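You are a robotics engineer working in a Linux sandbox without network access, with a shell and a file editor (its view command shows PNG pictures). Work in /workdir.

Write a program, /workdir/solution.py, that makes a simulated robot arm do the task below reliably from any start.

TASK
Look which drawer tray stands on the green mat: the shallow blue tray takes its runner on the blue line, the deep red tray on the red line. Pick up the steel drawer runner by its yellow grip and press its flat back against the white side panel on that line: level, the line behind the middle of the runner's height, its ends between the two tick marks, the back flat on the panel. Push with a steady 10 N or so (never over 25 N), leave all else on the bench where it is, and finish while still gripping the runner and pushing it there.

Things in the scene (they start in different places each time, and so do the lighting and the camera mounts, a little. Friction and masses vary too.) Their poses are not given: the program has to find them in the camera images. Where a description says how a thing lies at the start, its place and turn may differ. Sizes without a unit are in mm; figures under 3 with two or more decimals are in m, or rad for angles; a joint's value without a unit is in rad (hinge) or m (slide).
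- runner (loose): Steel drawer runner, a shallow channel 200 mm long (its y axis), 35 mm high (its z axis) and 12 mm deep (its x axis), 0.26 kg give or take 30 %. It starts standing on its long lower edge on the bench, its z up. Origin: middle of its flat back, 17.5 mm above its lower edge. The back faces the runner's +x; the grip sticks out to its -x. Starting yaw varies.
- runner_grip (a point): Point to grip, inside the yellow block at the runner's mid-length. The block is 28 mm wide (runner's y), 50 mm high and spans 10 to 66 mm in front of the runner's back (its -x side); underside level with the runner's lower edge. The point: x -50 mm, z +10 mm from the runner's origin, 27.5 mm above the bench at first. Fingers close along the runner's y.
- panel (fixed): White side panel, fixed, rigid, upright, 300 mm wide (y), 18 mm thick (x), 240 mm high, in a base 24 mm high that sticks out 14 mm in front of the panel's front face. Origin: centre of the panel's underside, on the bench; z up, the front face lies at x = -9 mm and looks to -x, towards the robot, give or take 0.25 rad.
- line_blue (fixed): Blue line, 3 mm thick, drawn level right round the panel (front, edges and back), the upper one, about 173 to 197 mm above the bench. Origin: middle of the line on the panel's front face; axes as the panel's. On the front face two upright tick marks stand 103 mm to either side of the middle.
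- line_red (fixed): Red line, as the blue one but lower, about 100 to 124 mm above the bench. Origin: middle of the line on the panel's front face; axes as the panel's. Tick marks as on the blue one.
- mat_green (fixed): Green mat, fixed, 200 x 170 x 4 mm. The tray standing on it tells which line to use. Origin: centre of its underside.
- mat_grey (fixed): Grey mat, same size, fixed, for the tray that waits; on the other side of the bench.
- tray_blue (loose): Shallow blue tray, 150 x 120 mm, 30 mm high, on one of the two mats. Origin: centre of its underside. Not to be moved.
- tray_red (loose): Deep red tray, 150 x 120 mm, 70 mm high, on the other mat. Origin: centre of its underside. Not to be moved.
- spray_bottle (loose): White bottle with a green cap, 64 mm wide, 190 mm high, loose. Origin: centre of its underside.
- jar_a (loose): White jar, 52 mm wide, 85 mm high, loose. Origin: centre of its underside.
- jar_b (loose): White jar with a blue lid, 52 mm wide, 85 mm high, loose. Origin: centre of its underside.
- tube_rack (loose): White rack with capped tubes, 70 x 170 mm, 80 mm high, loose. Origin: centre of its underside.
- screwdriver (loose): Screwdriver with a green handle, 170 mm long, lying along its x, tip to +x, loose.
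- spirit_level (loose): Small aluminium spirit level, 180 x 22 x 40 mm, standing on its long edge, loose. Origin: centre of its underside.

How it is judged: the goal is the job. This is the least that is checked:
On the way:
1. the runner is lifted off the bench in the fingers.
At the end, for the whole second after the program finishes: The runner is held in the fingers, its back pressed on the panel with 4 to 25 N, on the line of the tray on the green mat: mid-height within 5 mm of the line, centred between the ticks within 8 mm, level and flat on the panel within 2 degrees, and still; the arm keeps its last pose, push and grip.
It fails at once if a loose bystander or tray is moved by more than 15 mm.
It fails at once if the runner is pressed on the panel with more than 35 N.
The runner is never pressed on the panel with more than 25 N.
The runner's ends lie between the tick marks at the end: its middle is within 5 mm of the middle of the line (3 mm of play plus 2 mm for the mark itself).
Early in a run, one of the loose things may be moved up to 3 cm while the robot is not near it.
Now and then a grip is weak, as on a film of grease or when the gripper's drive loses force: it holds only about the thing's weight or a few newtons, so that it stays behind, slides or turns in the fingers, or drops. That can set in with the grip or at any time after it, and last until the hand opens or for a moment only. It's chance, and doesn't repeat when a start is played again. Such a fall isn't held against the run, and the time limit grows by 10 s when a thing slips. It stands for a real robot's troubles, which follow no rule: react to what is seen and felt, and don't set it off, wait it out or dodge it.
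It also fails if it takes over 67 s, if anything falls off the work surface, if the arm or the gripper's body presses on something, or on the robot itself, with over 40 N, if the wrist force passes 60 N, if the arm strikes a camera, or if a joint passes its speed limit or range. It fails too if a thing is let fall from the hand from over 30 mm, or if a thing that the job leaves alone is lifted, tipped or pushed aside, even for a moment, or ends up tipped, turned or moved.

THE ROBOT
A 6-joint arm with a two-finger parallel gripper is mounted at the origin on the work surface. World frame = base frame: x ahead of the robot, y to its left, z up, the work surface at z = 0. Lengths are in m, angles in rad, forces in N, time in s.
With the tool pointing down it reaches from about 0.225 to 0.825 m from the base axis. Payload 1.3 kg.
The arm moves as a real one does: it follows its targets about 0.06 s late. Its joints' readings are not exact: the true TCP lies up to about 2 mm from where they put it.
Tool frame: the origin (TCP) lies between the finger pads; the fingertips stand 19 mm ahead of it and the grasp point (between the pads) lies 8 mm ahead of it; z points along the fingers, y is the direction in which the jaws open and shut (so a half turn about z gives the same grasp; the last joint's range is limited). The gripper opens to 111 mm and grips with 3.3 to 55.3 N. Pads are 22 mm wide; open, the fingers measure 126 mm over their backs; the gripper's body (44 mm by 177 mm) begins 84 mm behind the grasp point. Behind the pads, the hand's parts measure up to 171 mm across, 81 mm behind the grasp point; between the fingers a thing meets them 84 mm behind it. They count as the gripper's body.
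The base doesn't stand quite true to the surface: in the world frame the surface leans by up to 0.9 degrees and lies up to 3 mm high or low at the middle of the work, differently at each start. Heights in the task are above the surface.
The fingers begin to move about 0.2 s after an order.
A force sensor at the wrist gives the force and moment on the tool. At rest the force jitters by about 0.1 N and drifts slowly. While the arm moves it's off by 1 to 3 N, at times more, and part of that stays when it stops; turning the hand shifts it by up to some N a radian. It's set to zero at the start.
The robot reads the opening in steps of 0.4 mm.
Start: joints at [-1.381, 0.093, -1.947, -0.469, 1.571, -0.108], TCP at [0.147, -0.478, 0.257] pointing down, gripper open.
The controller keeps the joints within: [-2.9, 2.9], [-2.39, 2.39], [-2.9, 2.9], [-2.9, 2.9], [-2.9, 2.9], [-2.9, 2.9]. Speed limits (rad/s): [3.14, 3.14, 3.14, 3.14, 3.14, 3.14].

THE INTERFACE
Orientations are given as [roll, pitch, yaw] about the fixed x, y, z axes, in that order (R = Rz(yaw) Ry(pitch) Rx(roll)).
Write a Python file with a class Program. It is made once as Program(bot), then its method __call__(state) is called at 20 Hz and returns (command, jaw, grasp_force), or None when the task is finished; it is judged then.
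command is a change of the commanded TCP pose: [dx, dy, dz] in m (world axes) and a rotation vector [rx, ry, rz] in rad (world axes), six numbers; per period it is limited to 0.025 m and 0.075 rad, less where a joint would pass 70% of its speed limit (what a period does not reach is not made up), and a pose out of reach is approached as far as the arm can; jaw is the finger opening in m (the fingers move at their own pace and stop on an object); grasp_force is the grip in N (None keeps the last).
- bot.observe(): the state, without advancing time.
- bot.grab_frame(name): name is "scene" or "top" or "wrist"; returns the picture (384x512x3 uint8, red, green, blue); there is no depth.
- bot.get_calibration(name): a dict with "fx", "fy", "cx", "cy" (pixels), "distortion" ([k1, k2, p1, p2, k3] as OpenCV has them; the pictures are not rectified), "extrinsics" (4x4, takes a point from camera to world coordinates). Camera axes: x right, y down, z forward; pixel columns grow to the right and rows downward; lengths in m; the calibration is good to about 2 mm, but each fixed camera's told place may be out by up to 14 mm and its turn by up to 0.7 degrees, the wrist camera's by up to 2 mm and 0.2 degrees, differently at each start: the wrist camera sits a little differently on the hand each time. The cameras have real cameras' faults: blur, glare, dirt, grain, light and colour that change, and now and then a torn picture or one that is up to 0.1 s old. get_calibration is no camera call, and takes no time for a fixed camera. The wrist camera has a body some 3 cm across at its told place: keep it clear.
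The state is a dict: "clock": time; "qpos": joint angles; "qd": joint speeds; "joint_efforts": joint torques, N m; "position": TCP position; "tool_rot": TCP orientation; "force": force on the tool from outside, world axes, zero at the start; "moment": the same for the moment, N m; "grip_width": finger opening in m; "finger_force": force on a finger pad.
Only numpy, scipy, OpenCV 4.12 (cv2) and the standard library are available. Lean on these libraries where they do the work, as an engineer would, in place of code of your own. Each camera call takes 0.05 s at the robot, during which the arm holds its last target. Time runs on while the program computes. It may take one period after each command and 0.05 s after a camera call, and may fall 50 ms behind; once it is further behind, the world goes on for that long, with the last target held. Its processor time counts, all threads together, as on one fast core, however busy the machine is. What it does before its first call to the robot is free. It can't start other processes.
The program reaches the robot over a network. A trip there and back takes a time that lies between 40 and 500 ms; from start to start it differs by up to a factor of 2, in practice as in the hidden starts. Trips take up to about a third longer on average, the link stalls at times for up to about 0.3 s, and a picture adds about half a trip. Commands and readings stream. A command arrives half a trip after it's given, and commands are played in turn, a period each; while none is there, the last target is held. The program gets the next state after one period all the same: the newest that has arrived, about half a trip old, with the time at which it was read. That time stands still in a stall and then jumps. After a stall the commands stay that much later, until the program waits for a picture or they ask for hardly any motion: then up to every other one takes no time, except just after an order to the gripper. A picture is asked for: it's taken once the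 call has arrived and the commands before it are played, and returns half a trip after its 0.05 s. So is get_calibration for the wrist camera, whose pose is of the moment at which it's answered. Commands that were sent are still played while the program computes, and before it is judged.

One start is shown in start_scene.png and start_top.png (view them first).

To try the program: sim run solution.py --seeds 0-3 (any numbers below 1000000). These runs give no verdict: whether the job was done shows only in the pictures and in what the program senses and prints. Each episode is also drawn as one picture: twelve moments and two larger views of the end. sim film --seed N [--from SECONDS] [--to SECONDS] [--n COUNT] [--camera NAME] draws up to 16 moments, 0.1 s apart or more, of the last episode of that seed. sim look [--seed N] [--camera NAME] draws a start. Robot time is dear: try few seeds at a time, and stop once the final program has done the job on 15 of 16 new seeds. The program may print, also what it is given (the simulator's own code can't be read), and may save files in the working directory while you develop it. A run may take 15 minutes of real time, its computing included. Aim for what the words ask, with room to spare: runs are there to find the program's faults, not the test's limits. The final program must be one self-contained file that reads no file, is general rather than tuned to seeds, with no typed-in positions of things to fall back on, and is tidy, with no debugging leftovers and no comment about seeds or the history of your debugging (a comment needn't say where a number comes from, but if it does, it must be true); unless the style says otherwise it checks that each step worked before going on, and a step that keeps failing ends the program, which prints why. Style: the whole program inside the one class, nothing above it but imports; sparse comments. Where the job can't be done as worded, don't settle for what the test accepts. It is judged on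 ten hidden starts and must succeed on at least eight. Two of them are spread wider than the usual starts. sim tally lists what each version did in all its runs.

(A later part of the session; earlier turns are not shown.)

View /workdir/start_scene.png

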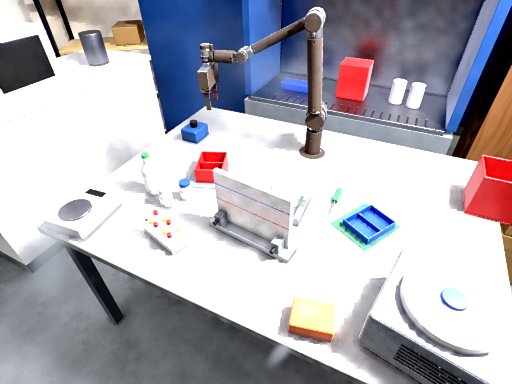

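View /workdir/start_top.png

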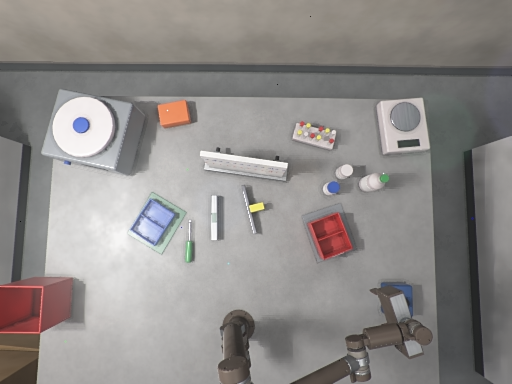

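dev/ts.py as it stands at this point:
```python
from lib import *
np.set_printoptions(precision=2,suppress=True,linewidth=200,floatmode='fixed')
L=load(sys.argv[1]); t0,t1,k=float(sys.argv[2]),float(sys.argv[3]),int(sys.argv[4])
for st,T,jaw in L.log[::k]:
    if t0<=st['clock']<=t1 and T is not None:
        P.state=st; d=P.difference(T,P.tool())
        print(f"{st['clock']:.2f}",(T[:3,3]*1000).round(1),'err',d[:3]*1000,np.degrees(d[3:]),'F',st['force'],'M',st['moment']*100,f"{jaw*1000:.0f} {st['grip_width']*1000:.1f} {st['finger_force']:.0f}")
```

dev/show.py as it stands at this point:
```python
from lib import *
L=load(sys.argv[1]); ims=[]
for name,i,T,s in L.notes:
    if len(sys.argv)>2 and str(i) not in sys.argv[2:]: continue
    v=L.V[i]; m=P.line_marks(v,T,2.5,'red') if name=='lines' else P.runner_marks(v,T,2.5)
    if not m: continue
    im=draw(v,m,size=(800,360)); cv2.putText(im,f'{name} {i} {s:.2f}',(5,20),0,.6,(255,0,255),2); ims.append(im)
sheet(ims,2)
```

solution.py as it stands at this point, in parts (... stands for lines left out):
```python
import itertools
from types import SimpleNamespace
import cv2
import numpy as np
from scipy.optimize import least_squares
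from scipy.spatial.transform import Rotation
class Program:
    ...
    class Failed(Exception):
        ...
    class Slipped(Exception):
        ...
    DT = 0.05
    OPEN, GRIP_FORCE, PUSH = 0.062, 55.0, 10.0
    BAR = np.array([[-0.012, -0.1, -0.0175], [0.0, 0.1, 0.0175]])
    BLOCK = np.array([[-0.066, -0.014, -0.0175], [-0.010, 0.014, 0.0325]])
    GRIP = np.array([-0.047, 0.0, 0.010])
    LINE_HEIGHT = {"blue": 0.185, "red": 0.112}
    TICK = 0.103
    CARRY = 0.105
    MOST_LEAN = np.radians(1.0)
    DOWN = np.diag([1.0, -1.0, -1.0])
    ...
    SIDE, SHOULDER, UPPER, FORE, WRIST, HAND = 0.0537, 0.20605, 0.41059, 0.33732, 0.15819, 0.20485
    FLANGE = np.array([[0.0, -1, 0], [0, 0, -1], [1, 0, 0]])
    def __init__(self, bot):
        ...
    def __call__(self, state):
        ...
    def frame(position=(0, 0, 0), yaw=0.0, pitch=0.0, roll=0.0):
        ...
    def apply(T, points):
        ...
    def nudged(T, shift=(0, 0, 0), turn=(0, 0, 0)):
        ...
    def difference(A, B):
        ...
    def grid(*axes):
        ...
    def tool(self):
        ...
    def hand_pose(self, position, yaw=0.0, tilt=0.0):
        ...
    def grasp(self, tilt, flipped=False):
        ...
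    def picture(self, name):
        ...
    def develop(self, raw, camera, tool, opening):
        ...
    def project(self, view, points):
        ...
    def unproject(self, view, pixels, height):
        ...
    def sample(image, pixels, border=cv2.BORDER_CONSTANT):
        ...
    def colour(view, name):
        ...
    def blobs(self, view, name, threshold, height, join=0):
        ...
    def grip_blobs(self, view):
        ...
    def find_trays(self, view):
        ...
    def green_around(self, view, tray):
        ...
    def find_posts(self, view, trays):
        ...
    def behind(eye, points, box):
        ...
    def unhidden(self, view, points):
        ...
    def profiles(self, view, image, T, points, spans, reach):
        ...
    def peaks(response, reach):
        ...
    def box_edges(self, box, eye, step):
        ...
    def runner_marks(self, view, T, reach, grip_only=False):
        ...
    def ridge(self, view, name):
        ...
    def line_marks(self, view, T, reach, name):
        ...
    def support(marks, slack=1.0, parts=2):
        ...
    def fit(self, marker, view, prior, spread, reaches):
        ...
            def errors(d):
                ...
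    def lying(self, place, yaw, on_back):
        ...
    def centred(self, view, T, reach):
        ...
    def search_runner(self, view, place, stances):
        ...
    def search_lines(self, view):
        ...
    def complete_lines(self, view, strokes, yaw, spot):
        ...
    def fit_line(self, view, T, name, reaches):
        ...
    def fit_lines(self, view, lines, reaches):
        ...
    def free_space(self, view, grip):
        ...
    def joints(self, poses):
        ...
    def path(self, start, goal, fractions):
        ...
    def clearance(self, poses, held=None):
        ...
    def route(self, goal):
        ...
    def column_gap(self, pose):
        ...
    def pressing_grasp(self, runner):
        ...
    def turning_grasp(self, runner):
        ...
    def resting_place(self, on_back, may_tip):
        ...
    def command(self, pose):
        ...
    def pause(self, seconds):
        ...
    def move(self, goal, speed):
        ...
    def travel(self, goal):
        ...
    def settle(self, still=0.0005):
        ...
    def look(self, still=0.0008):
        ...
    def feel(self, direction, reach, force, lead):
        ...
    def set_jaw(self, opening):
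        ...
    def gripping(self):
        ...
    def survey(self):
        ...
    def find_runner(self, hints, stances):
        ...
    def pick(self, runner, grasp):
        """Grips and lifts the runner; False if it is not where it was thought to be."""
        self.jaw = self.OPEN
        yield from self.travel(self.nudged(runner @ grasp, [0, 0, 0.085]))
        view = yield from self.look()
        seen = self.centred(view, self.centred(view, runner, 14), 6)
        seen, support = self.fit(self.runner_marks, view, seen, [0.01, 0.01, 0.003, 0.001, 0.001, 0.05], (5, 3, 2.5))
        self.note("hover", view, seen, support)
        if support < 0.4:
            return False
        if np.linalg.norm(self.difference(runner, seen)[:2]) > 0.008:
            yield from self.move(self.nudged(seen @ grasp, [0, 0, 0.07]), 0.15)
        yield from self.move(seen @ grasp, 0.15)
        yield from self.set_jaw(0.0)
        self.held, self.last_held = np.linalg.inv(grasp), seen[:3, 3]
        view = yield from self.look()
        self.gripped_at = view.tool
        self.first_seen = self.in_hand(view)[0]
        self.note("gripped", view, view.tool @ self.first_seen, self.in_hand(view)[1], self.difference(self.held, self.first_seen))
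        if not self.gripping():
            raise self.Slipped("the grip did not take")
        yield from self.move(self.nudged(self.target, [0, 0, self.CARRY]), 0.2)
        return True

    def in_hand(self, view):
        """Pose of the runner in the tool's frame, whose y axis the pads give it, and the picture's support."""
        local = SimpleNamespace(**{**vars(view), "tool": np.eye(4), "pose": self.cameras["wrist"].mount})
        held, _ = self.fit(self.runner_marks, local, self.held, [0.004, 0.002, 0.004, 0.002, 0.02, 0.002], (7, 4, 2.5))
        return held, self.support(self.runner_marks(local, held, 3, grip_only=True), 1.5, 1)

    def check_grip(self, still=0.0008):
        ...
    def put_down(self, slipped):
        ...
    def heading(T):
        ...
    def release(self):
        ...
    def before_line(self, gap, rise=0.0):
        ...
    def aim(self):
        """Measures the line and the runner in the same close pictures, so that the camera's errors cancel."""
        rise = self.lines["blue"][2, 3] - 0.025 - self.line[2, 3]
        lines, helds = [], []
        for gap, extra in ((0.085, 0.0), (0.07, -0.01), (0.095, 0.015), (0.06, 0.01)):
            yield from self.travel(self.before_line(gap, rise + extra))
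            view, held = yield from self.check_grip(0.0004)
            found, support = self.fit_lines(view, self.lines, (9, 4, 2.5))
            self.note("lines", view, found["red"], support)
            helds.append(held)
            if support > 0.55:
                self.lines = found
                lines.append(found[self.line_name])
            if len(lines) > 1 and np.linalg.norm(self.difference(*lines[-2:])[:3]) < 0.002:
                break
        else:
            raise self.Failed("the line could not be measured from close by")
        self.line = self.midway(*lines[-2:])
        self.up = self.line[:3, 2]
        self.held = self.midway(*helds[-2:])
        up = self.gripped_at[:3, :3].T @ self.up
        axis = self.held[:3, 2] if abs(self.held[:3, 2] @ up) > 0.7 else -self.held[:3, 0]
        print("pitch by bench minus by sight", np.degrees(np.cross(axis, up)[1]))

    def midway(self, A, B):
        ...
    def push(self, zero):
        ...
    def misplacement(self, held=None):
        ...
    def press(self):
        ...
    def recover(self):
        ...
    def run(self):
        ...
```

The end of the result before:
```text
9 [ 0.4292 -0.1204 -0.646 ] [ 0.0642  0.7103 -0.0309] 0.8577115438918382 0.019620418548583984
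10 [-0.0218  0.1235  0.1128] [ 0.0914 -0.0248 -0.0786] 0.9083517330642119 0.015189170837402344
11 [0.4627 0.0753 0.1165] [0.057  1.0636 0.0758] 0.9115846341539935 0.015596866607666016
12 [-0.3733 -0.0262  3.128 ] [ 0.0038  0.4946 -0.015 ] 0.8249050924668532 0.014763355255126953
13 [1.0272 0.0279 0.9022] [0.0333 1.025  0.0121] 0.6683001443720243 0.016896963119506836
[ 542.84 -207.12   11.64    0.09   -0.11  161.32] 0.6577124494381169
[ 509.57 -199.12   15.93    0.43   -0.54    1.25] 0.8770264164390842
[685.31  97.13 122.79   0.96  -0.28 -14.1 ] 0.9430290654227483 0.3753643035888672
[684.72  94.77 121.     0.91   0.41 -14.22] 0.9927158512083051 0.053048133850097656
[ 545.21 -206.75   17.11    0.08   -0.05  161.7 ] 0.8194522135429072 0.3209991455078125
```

```bash
cd /workdir; python3 - <<'E'
s=open('solution.py').read()
s=s.replace('''        self.held = self.midway(*helds[-2:])
        up = self.gripped_at[:3, :3].T @ self.up
        axis = self.held[:3, 2] if abs(self.held[:3, 2] @ up) > 0.7 else -self.held[:3, 0]
        print("pitch by bench minus by sight", np.degrees(np.cross(axis, up)[1]))
''','''        # The runner was gripped standing on the leaning bench, which fixes its pitch better than the pictures do.
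        up = self.gripped_at[:3, :3].T @ self.up
        axis = self.held[:3, 2] if self.held[:3, 2] @ up > 0.7 else -self.held[:3, 0]
        self.held = self.nudged(self.held, turn=[0, np.cross(axis, up)[1], 0])
        for v in [self.grip_view]+views: self.note("sight-bench", v, v.tool @ self.held, 0, self.difference(self.held, self.in_hand(v)[0]))
        self.held = self.midway(*[self.in_hand(view, 0.003)[0] for view in views[-2:]])
''').replace("lines, helds = [], []","lines, views = [], []").replace("            helds.append(held)\n","            views.append(view)\n")
s=s.replace("def in_hand(self, view):","def in_hand(self, view, pitch_spread=0.02):").replace("0.002, 0.02, 0.002], (7","0.002, pitch_spread, 0.002], (7")
s=s.replace("        self.gripped_at = view.tool\n","        self.gripped_at = view.tool; self.grip_view = view\n")
open('solution.py','w').write(s)
E
cat > dev/go.sh <<'E'
cd /workdir; cat solution.py dev/wrap.py $2 > dev/run.py; sim run dev/run.py --seeds $1
E
bash dev/go.sh 1-3
```

```text
seed 1: ran (7.52 s, 0.58 s of it while the program computed)
  peaks (forces smoothed over 0.04 s; joint_speed as a share of its limit): {'wrist_N': 1.8, 'joint_speed': 0.46}
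  printed:
    3.2 lines 2 [574.36 137.25 116.85   0.71   0.49  12.54] 1.0
    Stopped at 6.1 s: the arm did not reach its pose
    log 2
seed 2: ran (6.51 s, 0.22 s of it while the program computed)
  peaks (forces smoothed over 0.04 s; joint_speed as a share of its limit): {'wrist_N': 2.53, 'joint_speed': 0.48}
  printed:
    Stopped at 5.1 s: the arm did not reach its pose
    log 1
seed 3: ran (21.49 s, 1.02 s of it while the program computed)
  peaks (forces smoothed over 0.04 s; joint_speed as a share of its limit): {'wrist_N': 9.55, 'joint_speed': 0.47}
  printed:
    3.3 lines 2 [625.01  40.88 108.42   0.7   -0.71   1.96] 0.99
    The blue tray stands on the green mat. {'red': 0.0, 'blue': 0.03228748822584748}
    6.0 find 3 [510.46 -31.72  14.17   0.88   0.47 -70.79] 0.97
    8.3 hover 4 [513.15 -31.93  11.26   0.89   0.47 -70.82] 0.75
    10.7 gripped 5 [513.87 -32.35  12.32   0.95   0.09 -70.77] 0.85 [ 1.82 -0.23 -0.28  0.02  0.36  0.17]
    14.4 check 6 [541.    37.13 159.14   0.8   -1.25   1.66] 0.84 [ 0.48  0.09  0.03 -0.02  0.15  0.1 ]
    14.4 lines 6 [624.5   37.71 107.24   0.78  -0.62   1.89] 0.99
    15.7 check 7 [556.    38.53 149.21   0.85  -1.38   1.73] 0.83 [ 0.56  0.1  -0.04 -0.02  0.31  0.1 ]
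    15.7 lines 7 [624.72  37.63 107.2    0.77  -0.63   1.91] 0.99
    15.7 sight-bench 5 [513.16 -30.97  11.3    0.86   0.55 -70.62] 0 [ 1.81 -0.23 -0.28  0.02  0.43  0.17]
    15.7 sight-bench 6 [539.05  36.94 157.9    0.69  -0.63   1.92] 0 [ 2.29 -0.14 -0.26 -0.01  0.59  0.27]
    15.7 sight-bench 7 [554.    38.35 147.88   0.74  -0.6    1.98] 0 [ 2.38 -0.12 -0.31 -0.    0.76  0.27]
    20.1 check 8 [623.89  38.81 180.48   0.83  -0.21   2.22] 0.81 [ 0.47  0.34 -0.21 -0.01 -0.49  0.24]
    press [ 0.26  2.44 -2.47] [-0.01  0.35  0.41] 9.581956707273392 [ 0.21  2.24 -2.18] [0.06 0.43 0.27]
    The runner is pressed on the blue line.
    log 3
seed 1 drawn, picture: /workdir/pics/film_5_1.png
seed 2 drawn, picture: /workdir/pics/film_5_2.png
seed 3 drawn, picture: /workdir/pics/film_5_3.png
3 run
```

```bash
cd /workdir/dev; python3 ts.py 2 0 3.5 5;  python3 ts.py 1 0 5.5 8; echo; python3 ts.py 3 15.7 21 2; python3 show.py 3 4 5 6 7 8
```

View /workdir/dev/m.png

View /workdir/pics/film_5_3.png

```text
0.00 [ 142.70 -474.30  246.40] err [ 0.08 -0.72  0.99] [-0.16 -0.03 -0.02] F [0.00 0.00 0.00] M [1.33 0.89 0.50] 111 111.2 0
0.83 [ 152.40 -454.40  248.50] err [ -9.64 -20.02  -2.05] [ 1.65  0.52 -2.89] F [-0.56  0.40 -1.77] M [ 3.35  0.31 -1.02] 111 111.2 0
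1.08 [ 190.30 -377.30  256.70] err [-32.54 -72.57  -0.70] [ 4.57  2.19 -9.99] F [-1.82 -0.34  0.15] M [-2.73  3.99 -0.57] 111 111.2 0
1.33 [ 237.80 -280.40  267.00] err [-38.11 -86.21  -0.66] [  4.87   3.83 -11.94] F [1.84 0.76 0.88] M [11.52  5.83  1.65] 111 111.2 0
1.58 [ 285.30 -183.40  277.30] err [-37.83 -86.49   0.12] [  3.67   4.84 -11.95] F [-0.48  3.32 -2.23] M [17.35 13.84  1.66] 111 111.2 0
1.83 [332.90 -86.40 287.60] err [-37.53 -87.11   0.56] [  2.20   5.54 -11.89] F [0.31 2.64 3.15] M [18.12 23.63  1.30] 111 111.2 0
2.08 [374.80  -1.00 296.70] err [-30.52 -71.01   4.29] [ 0.85  4.37 -9.29] F [ 1.57  4.08 -0.01] M [16.98 35.48  7.12] 111 111.2 0
2.33 [389.60  29.20 299.90] err [ -7.85 -22.49   8.73] [-0.03  0.31 -2.23] F [0.06 2.33 0.74] M [ 6.44 38.48  5.92] 111 111.2 0
2.58 [390.00  30.00 300.00] err [ 1.03 -1.15  8.20] [-0.05 -1.33  0.74] F [-0.64  2.53 -0.34] M [ 0.64 42.73  2.30] 111 111.2 0
2.83 [390.00  30.00 300.00] err [ 3.10 -2.72 10.28] [-0.19 -1.65  0.41] F [-0.56  1.93 -0.14] M [ 0.69 41.91  4.13] 111 111.2 0
0.00 [ 149.00 -472.80  246.70] err [-0.16 -0.62  0.73] [-0.11 -0.02 -0.04] F [0.00 0.00 0.00] M [-0.02  0.19  0.15] 111 111.2 0
1.03 [ 179.10 -409.90  253.40] err [-31.55 -59.53  -0.93] [ 3.67  1.67 -8.54] F [ 0.25 -0.75  0.08] M [-1.58  0.42 -0.92] 111 111.2 0
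1.43 [ 255.00 -251.60  270.20] err [-51.37 -99.16  -2.04] [  4.98   5.39 -14.68] F [ 0.54 -0.51 -3.06] M [12.38  8.00  0.66] 111 111.2 0
1.83 [332.10 -90.70 287.20] err [ -49.31 -100.29   -1.12] [  2.47   6.68 -14.65] F [ 1.70  0.59 -1.60] M [18.39 22.34  1.19] 111 111.2 0
2.23 [387.00  23.80 299.30] err [-26.95 -55.18   5.95] [ 0.14  2.83 -7.87] F [-0.82  1.93 -1.21] M [12.52 38.29  0.40] 111 111.2 0
2.63 [390.00  30.00 300.00] err [-4.24 -4.60  8.79] [-0.01 -1.35 -0.55] F [-0.22  0.46 -0.52] M [ 3.28 41.82  0.62] 111 111.2 0
3.03 [390.00  30.00 300.00] err [-2.68 -5.96 10.17] [-0.28 -1.56 -0.70] F [-0.10  0.43 -0.58] M [ 4.00 42.92 -0.91] 111 111.2 0
3.43 [390.00  30.00 300.00] err [-2.24 -5.48 10.68] [-0.20 -1.64 -0.57] F [-0.03  0.43 -0.57] M [ 3.83 42.39 -1.22] 111 111.2 0
3.83 [390.00  30.00 300.00] err [-2.20 -5.39 10.75] [-0.19 -1.65 -0.55] F [-0.08  0.35 -0.45] M [ 2.41 43.92 -0.25] 111 111.2 0
4.23 [390.00  30.00 300.00] err [-2.19 -5.38 10.76] [-0.19 -1.66 -0.54] F [-0.16  0.29 -0.37] M [ 2.31 42.97 -0.45] 111 111.2 0
4.63 [390.00  30.00 300.00] err [-2.19 -5.38 10.76] [-0.19 -1.66 -0.54] F [-0.00  0.32 -0.43] M [ 3.46 43.77  1.00] 111 111.2 0
5.03 [390.00  30.00 300.00] err [-2.19 -5.38 10.76] [-0.19 -1.66 -0.54] F [-0.13  0.35 -0.49] M [ 3.07 43.56  0.91] 111 111.2 0

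15.97 [504.20  35.80 164.90] err [-0.73  0.62 -0.36] [ 0.03 -0.00  0.08] F [-0.23 -0.13 -4.10] M [-1.19 63.96  0.29] 0 27.8 55
16.07 [506.70  35.70 166.20] err [-3.18  0.68 -1.67] [ 0.03 -0.00  0.07] F [-0.31 -0.07 -4.20] M [-0.82 64.69  1.66] 0 27.8 55
16.17 [511.90  35.60 169.00] err [-8.08  0.82 -4.21] [ 0.03 -0.04  0.05] F [-0.40 -0.15 -4.31] M [ 0.10 67.40  0.58] 0 27.8 55
16.27 [519.90  35.30 173.30] err [-14.15   0.97  -7.06] [ 0.03 -0.22  0.02] F [-0.46  0.11 -3.31] M [ 0.33 66.15  2.07] 0 27.8 55
16.37 [529.70  35.10 178.50] err [-20.45   1.11 -11.58] [ 0.05  0.00 -0.02] F [-1.22 -0.51 -4.24] M [-2.00 70.98  0.77] 0 27.8 55
16.47 [540.10  34.80 184.10] err [-24.14   1.23 -14.52] [ 0.07  0.14 -0.04] F [-0.85 -0.30 -4.78] M [ 0.40 68.13 -0.15] 0 27.8 55
16.57 [549.90  34.50 189.30] err [-24.85   1.22 -15.59] [ 0.08  0.21 -0.06] F [-0.14 -0.20 -3.83] M [-2.82 65.89 -1.07] 0 27.8 55
16.67 [557.90  34.30 193.60] err [-22.59   1.14 -14.47] [ 0.08  0.20 -0.07] F [-0.81 -0.85 -3.58] M [-1.84 64.27  1.81] 0 27.8 55
16.77 [563.20  34.20 196.40] err [-17.59   1.00 -11.24] [ 0.08  0.13 -0.07] F [-0.08 -0.04 -4.21] M [-1.37 63.23  1.20] 0 27.8 55
16.87 [565.60  34.10 197.70] err [-11.02   0.81  -6.66] [ 0.08  0.00 -0.05] F [-0.02  0.92 -4.86] M [ 0.10 60.12 -0.08] 0 27.8 55
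16.97 [566.30  34.10 198.00] err [-5.11  0.65 -2.50] [ 0.05 -0.08  0.01] F [-0.06  0.49 -3.24] M [-0.08 59.84 -0.46] 0 27.8 55
17.07 [566.30  34.10 198.10] err [-1.55  0.56  0.01] [ 0.04 -0.12  0.04] F [-0.06  0.37 -3.69] M [-2.50 61.00  0.70] 0 27.8 55
17.17 [566.30  34.10 198.10] err [-0.35  0.55  0.76] [ 0.03 -0.10  0.06] F [ 0.16  0.21 -4.31] M [-2.43 62.79  1.03] 0 27.8 55
17.27 [566.30  34.10 198.10] err [-0.24  0.57  0.75] [ 0.03 -0.07  0.07] F [-0.00  0.05 -4.30] M [-0.85 64.58  1.47] 0 27.8 55
17.37 [567.10  34.10 198.10] err [-0.94  0.56  0.61] [ 0.03 -0.06  0.07] F [ 0.03 -0.12 -4.08] M [-0.75 59.81 -0.41] 0 27.8 55
17.47 [567.60  34.10 198.10] err [-1.45  0.53  0.05] [ 0.03 -0.00  0.07] F [-0.16  0.10 -4.23] M [ 0.51 65.33  0.86] 0 27.8 55
17.57 [567.90  34.10 198.10] err [-1.38  0.53 -0.15] [0.04 0.02 0.08] F [-0.33  0.35 -4.26] M [-0.87 63.43  1.80] 0 27.8 55
17.67 [568.60  34.20 198.10] err [-1.25  0.36 -0.03] [0.02 0.00 0.07] F [ 0.04 -0.20 -4.07] M [-2.09 63.00 -0.36] 0 27.8 55
17.77 [569.10  34.20 198.10] err [-1.41  0.34 -0.04] [0.02 0.00 0.07] F [-0.05  0.17 -4.00] M [-2.58 64.90 -0.10] 0 27.8 55
17.87 [569.60  34.20 198.10] err [-1.34  0.31 -0.07] [0.02 0.01 0.07] F [-0.51  0.55 -4.19] M [ 0.18 63.46  0.88] 0 27.8 55
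17.97 [570.20  34.20 198.10] err [-1.30  0.22 -0.01] [ 0.02 -0.00  0.07] F [-0.09 -0.01 -3.95] M [-2.19 62.24  0.49] 0 27.8 55
18.07 [570.70  34.20 198.10] err [-1.38  0.49 -0.02] [ 0.02 -0.00  0.10] F [-0.44 -0.07 -4.01] M [-1.01 63.92  0.54] 0 27.8 55
18.17 [571.20  34.30 198.10] err [-1.35  0.76 -0.03] [0.02 0.00 0.13] F [ 0.05 -0.40 -4.01] M [-0.17 66.00 -0.65] 0 27.8 55
18.27 [571.80  34.30 198.10] err [-1.34  0.75 -0.00] [ 0.02 -0.00  0.13] F [ 0.06  0.03 -4.08] M [-1.34 63.21 -0.34] 0 27.8 55
18.37 [572.30  34.30 198.10] err [-1.41  0.72 -0.07] [0.00 0.01 0.18] F [-0.69 -0.21 -3.73] M [-2.55 72.84  7.35] 0 27.8 55
18.47 [572.60  34.30 198.10] err [-1.49  0.85 -0.48] [-0.01  0.07  0.25] F [-1.67 -0.37 -3.97] M [-2.64 88.30 13.59] 0 27.8 55
18.57 [572.60  34.30 198.10] err [-1.29  1.06 -0.83] [-0.05  0.13  0.32] F [-2.61 -0.68 -3.74] M [ -7.95 108.68  23.92] 0 27.8 55
18.67 [572.90  34.30 198.10] err [-1.47  1.48 -1.14] [-0.08  0.17  0.36] F [-3.94 -0.64 -3.93] M [-12.29 124.27  29.73] 0 27.8 55
18.77 [573.20  34.30 198.10] err [-1.73  1.75 -1.26] [-0.07  0.19  0.37] F [-4.59 -0.74 -4.07] M [-14.11 138.38  35.79] 0 27.8 55
18.87 [573.40  34.30 198.10] err [-1.89  1.70 -1.29] [-0.09  0.20  0.40] F [-6.06 -1.05 -3.78] M [-17.25 156.99  42.24] 0 27.8 54
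18.97 [573.60  34.30 198.10] err [-2.03  1.76 -1.44] [-0.08  0.22  0.40] F [-7.34 -0.90 -3.33] M [-15.60 175.94  44.64] 0 27.8 54
19.07 [573.70  34.30 198.10] err [-2.15  1.90 -1.70] [-0.05  0.27  0.41] F [-7.95 -0.95 -3.29] M [ -9.96 185.13  46.27] 0 27.8 55
19.17 [573.80  34.30 198.10] err [-2.22  1.95 -1.86] [-0.04  0.29  0.41] F [-8.63 -0.85 -3.16] M [ -9.40 193.14  47.02] 0 27.8 55
19.27 [573.90  34.30 198.10] err [-2.25  1.98 -1.99] [-0.03  0.32  0.41] F [-9.27 -0.75 -2.81] M [ -8.08 196.46  44.61] 0 27.8 55
19.37 [573.90  34.40 198.20] err [-2.27  2.01 -2.09] [-0.03  0.33  0.41] F [-9.35 -0.77 -2.91] M [ -8.92 199.33  48.05] 0 27.8 55
19.47 [573.90  34.40 198.20] err [-2.27  2.02 -2.14] [-0.02  0.34  0.41] F [-9.42 -0.69 -2.87] M [ -8.03 202.40  45.24] 0 27.8 55
19.57 [573.90  34.40 198.20] err [-2.27  2.02 -2.15] [-0.02  0.34  0.41] F [-9.59 -0.72 -2.87] M [ -6.94 202.47  48.08] 0 27.8 55
19.67 [573.90  34.40 198.20] err [-2.27  2.02 -2.15] [-0.02  0.34  0.41] F [-9.59 -0.77 -2.89] M [ -8.30 203.61  47.78] 0 27.8 55
19.77 [573.90  34.40 198.20] err [-2.27  2.02 -2.15] [-0.02  0.34  0.41] F [-9.52 -0.76 -2.80] M [ -7.29 202.81  46.32] 0 27.8 55
19.87 [573.90  34.40 198.20] err [-2.27  2.02 -2.15] [-0.02  0.34  0.41] F [-9.57 -0.78 -2.86] M [ -9.34 203.72  46.93] 0 27.8 55
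```

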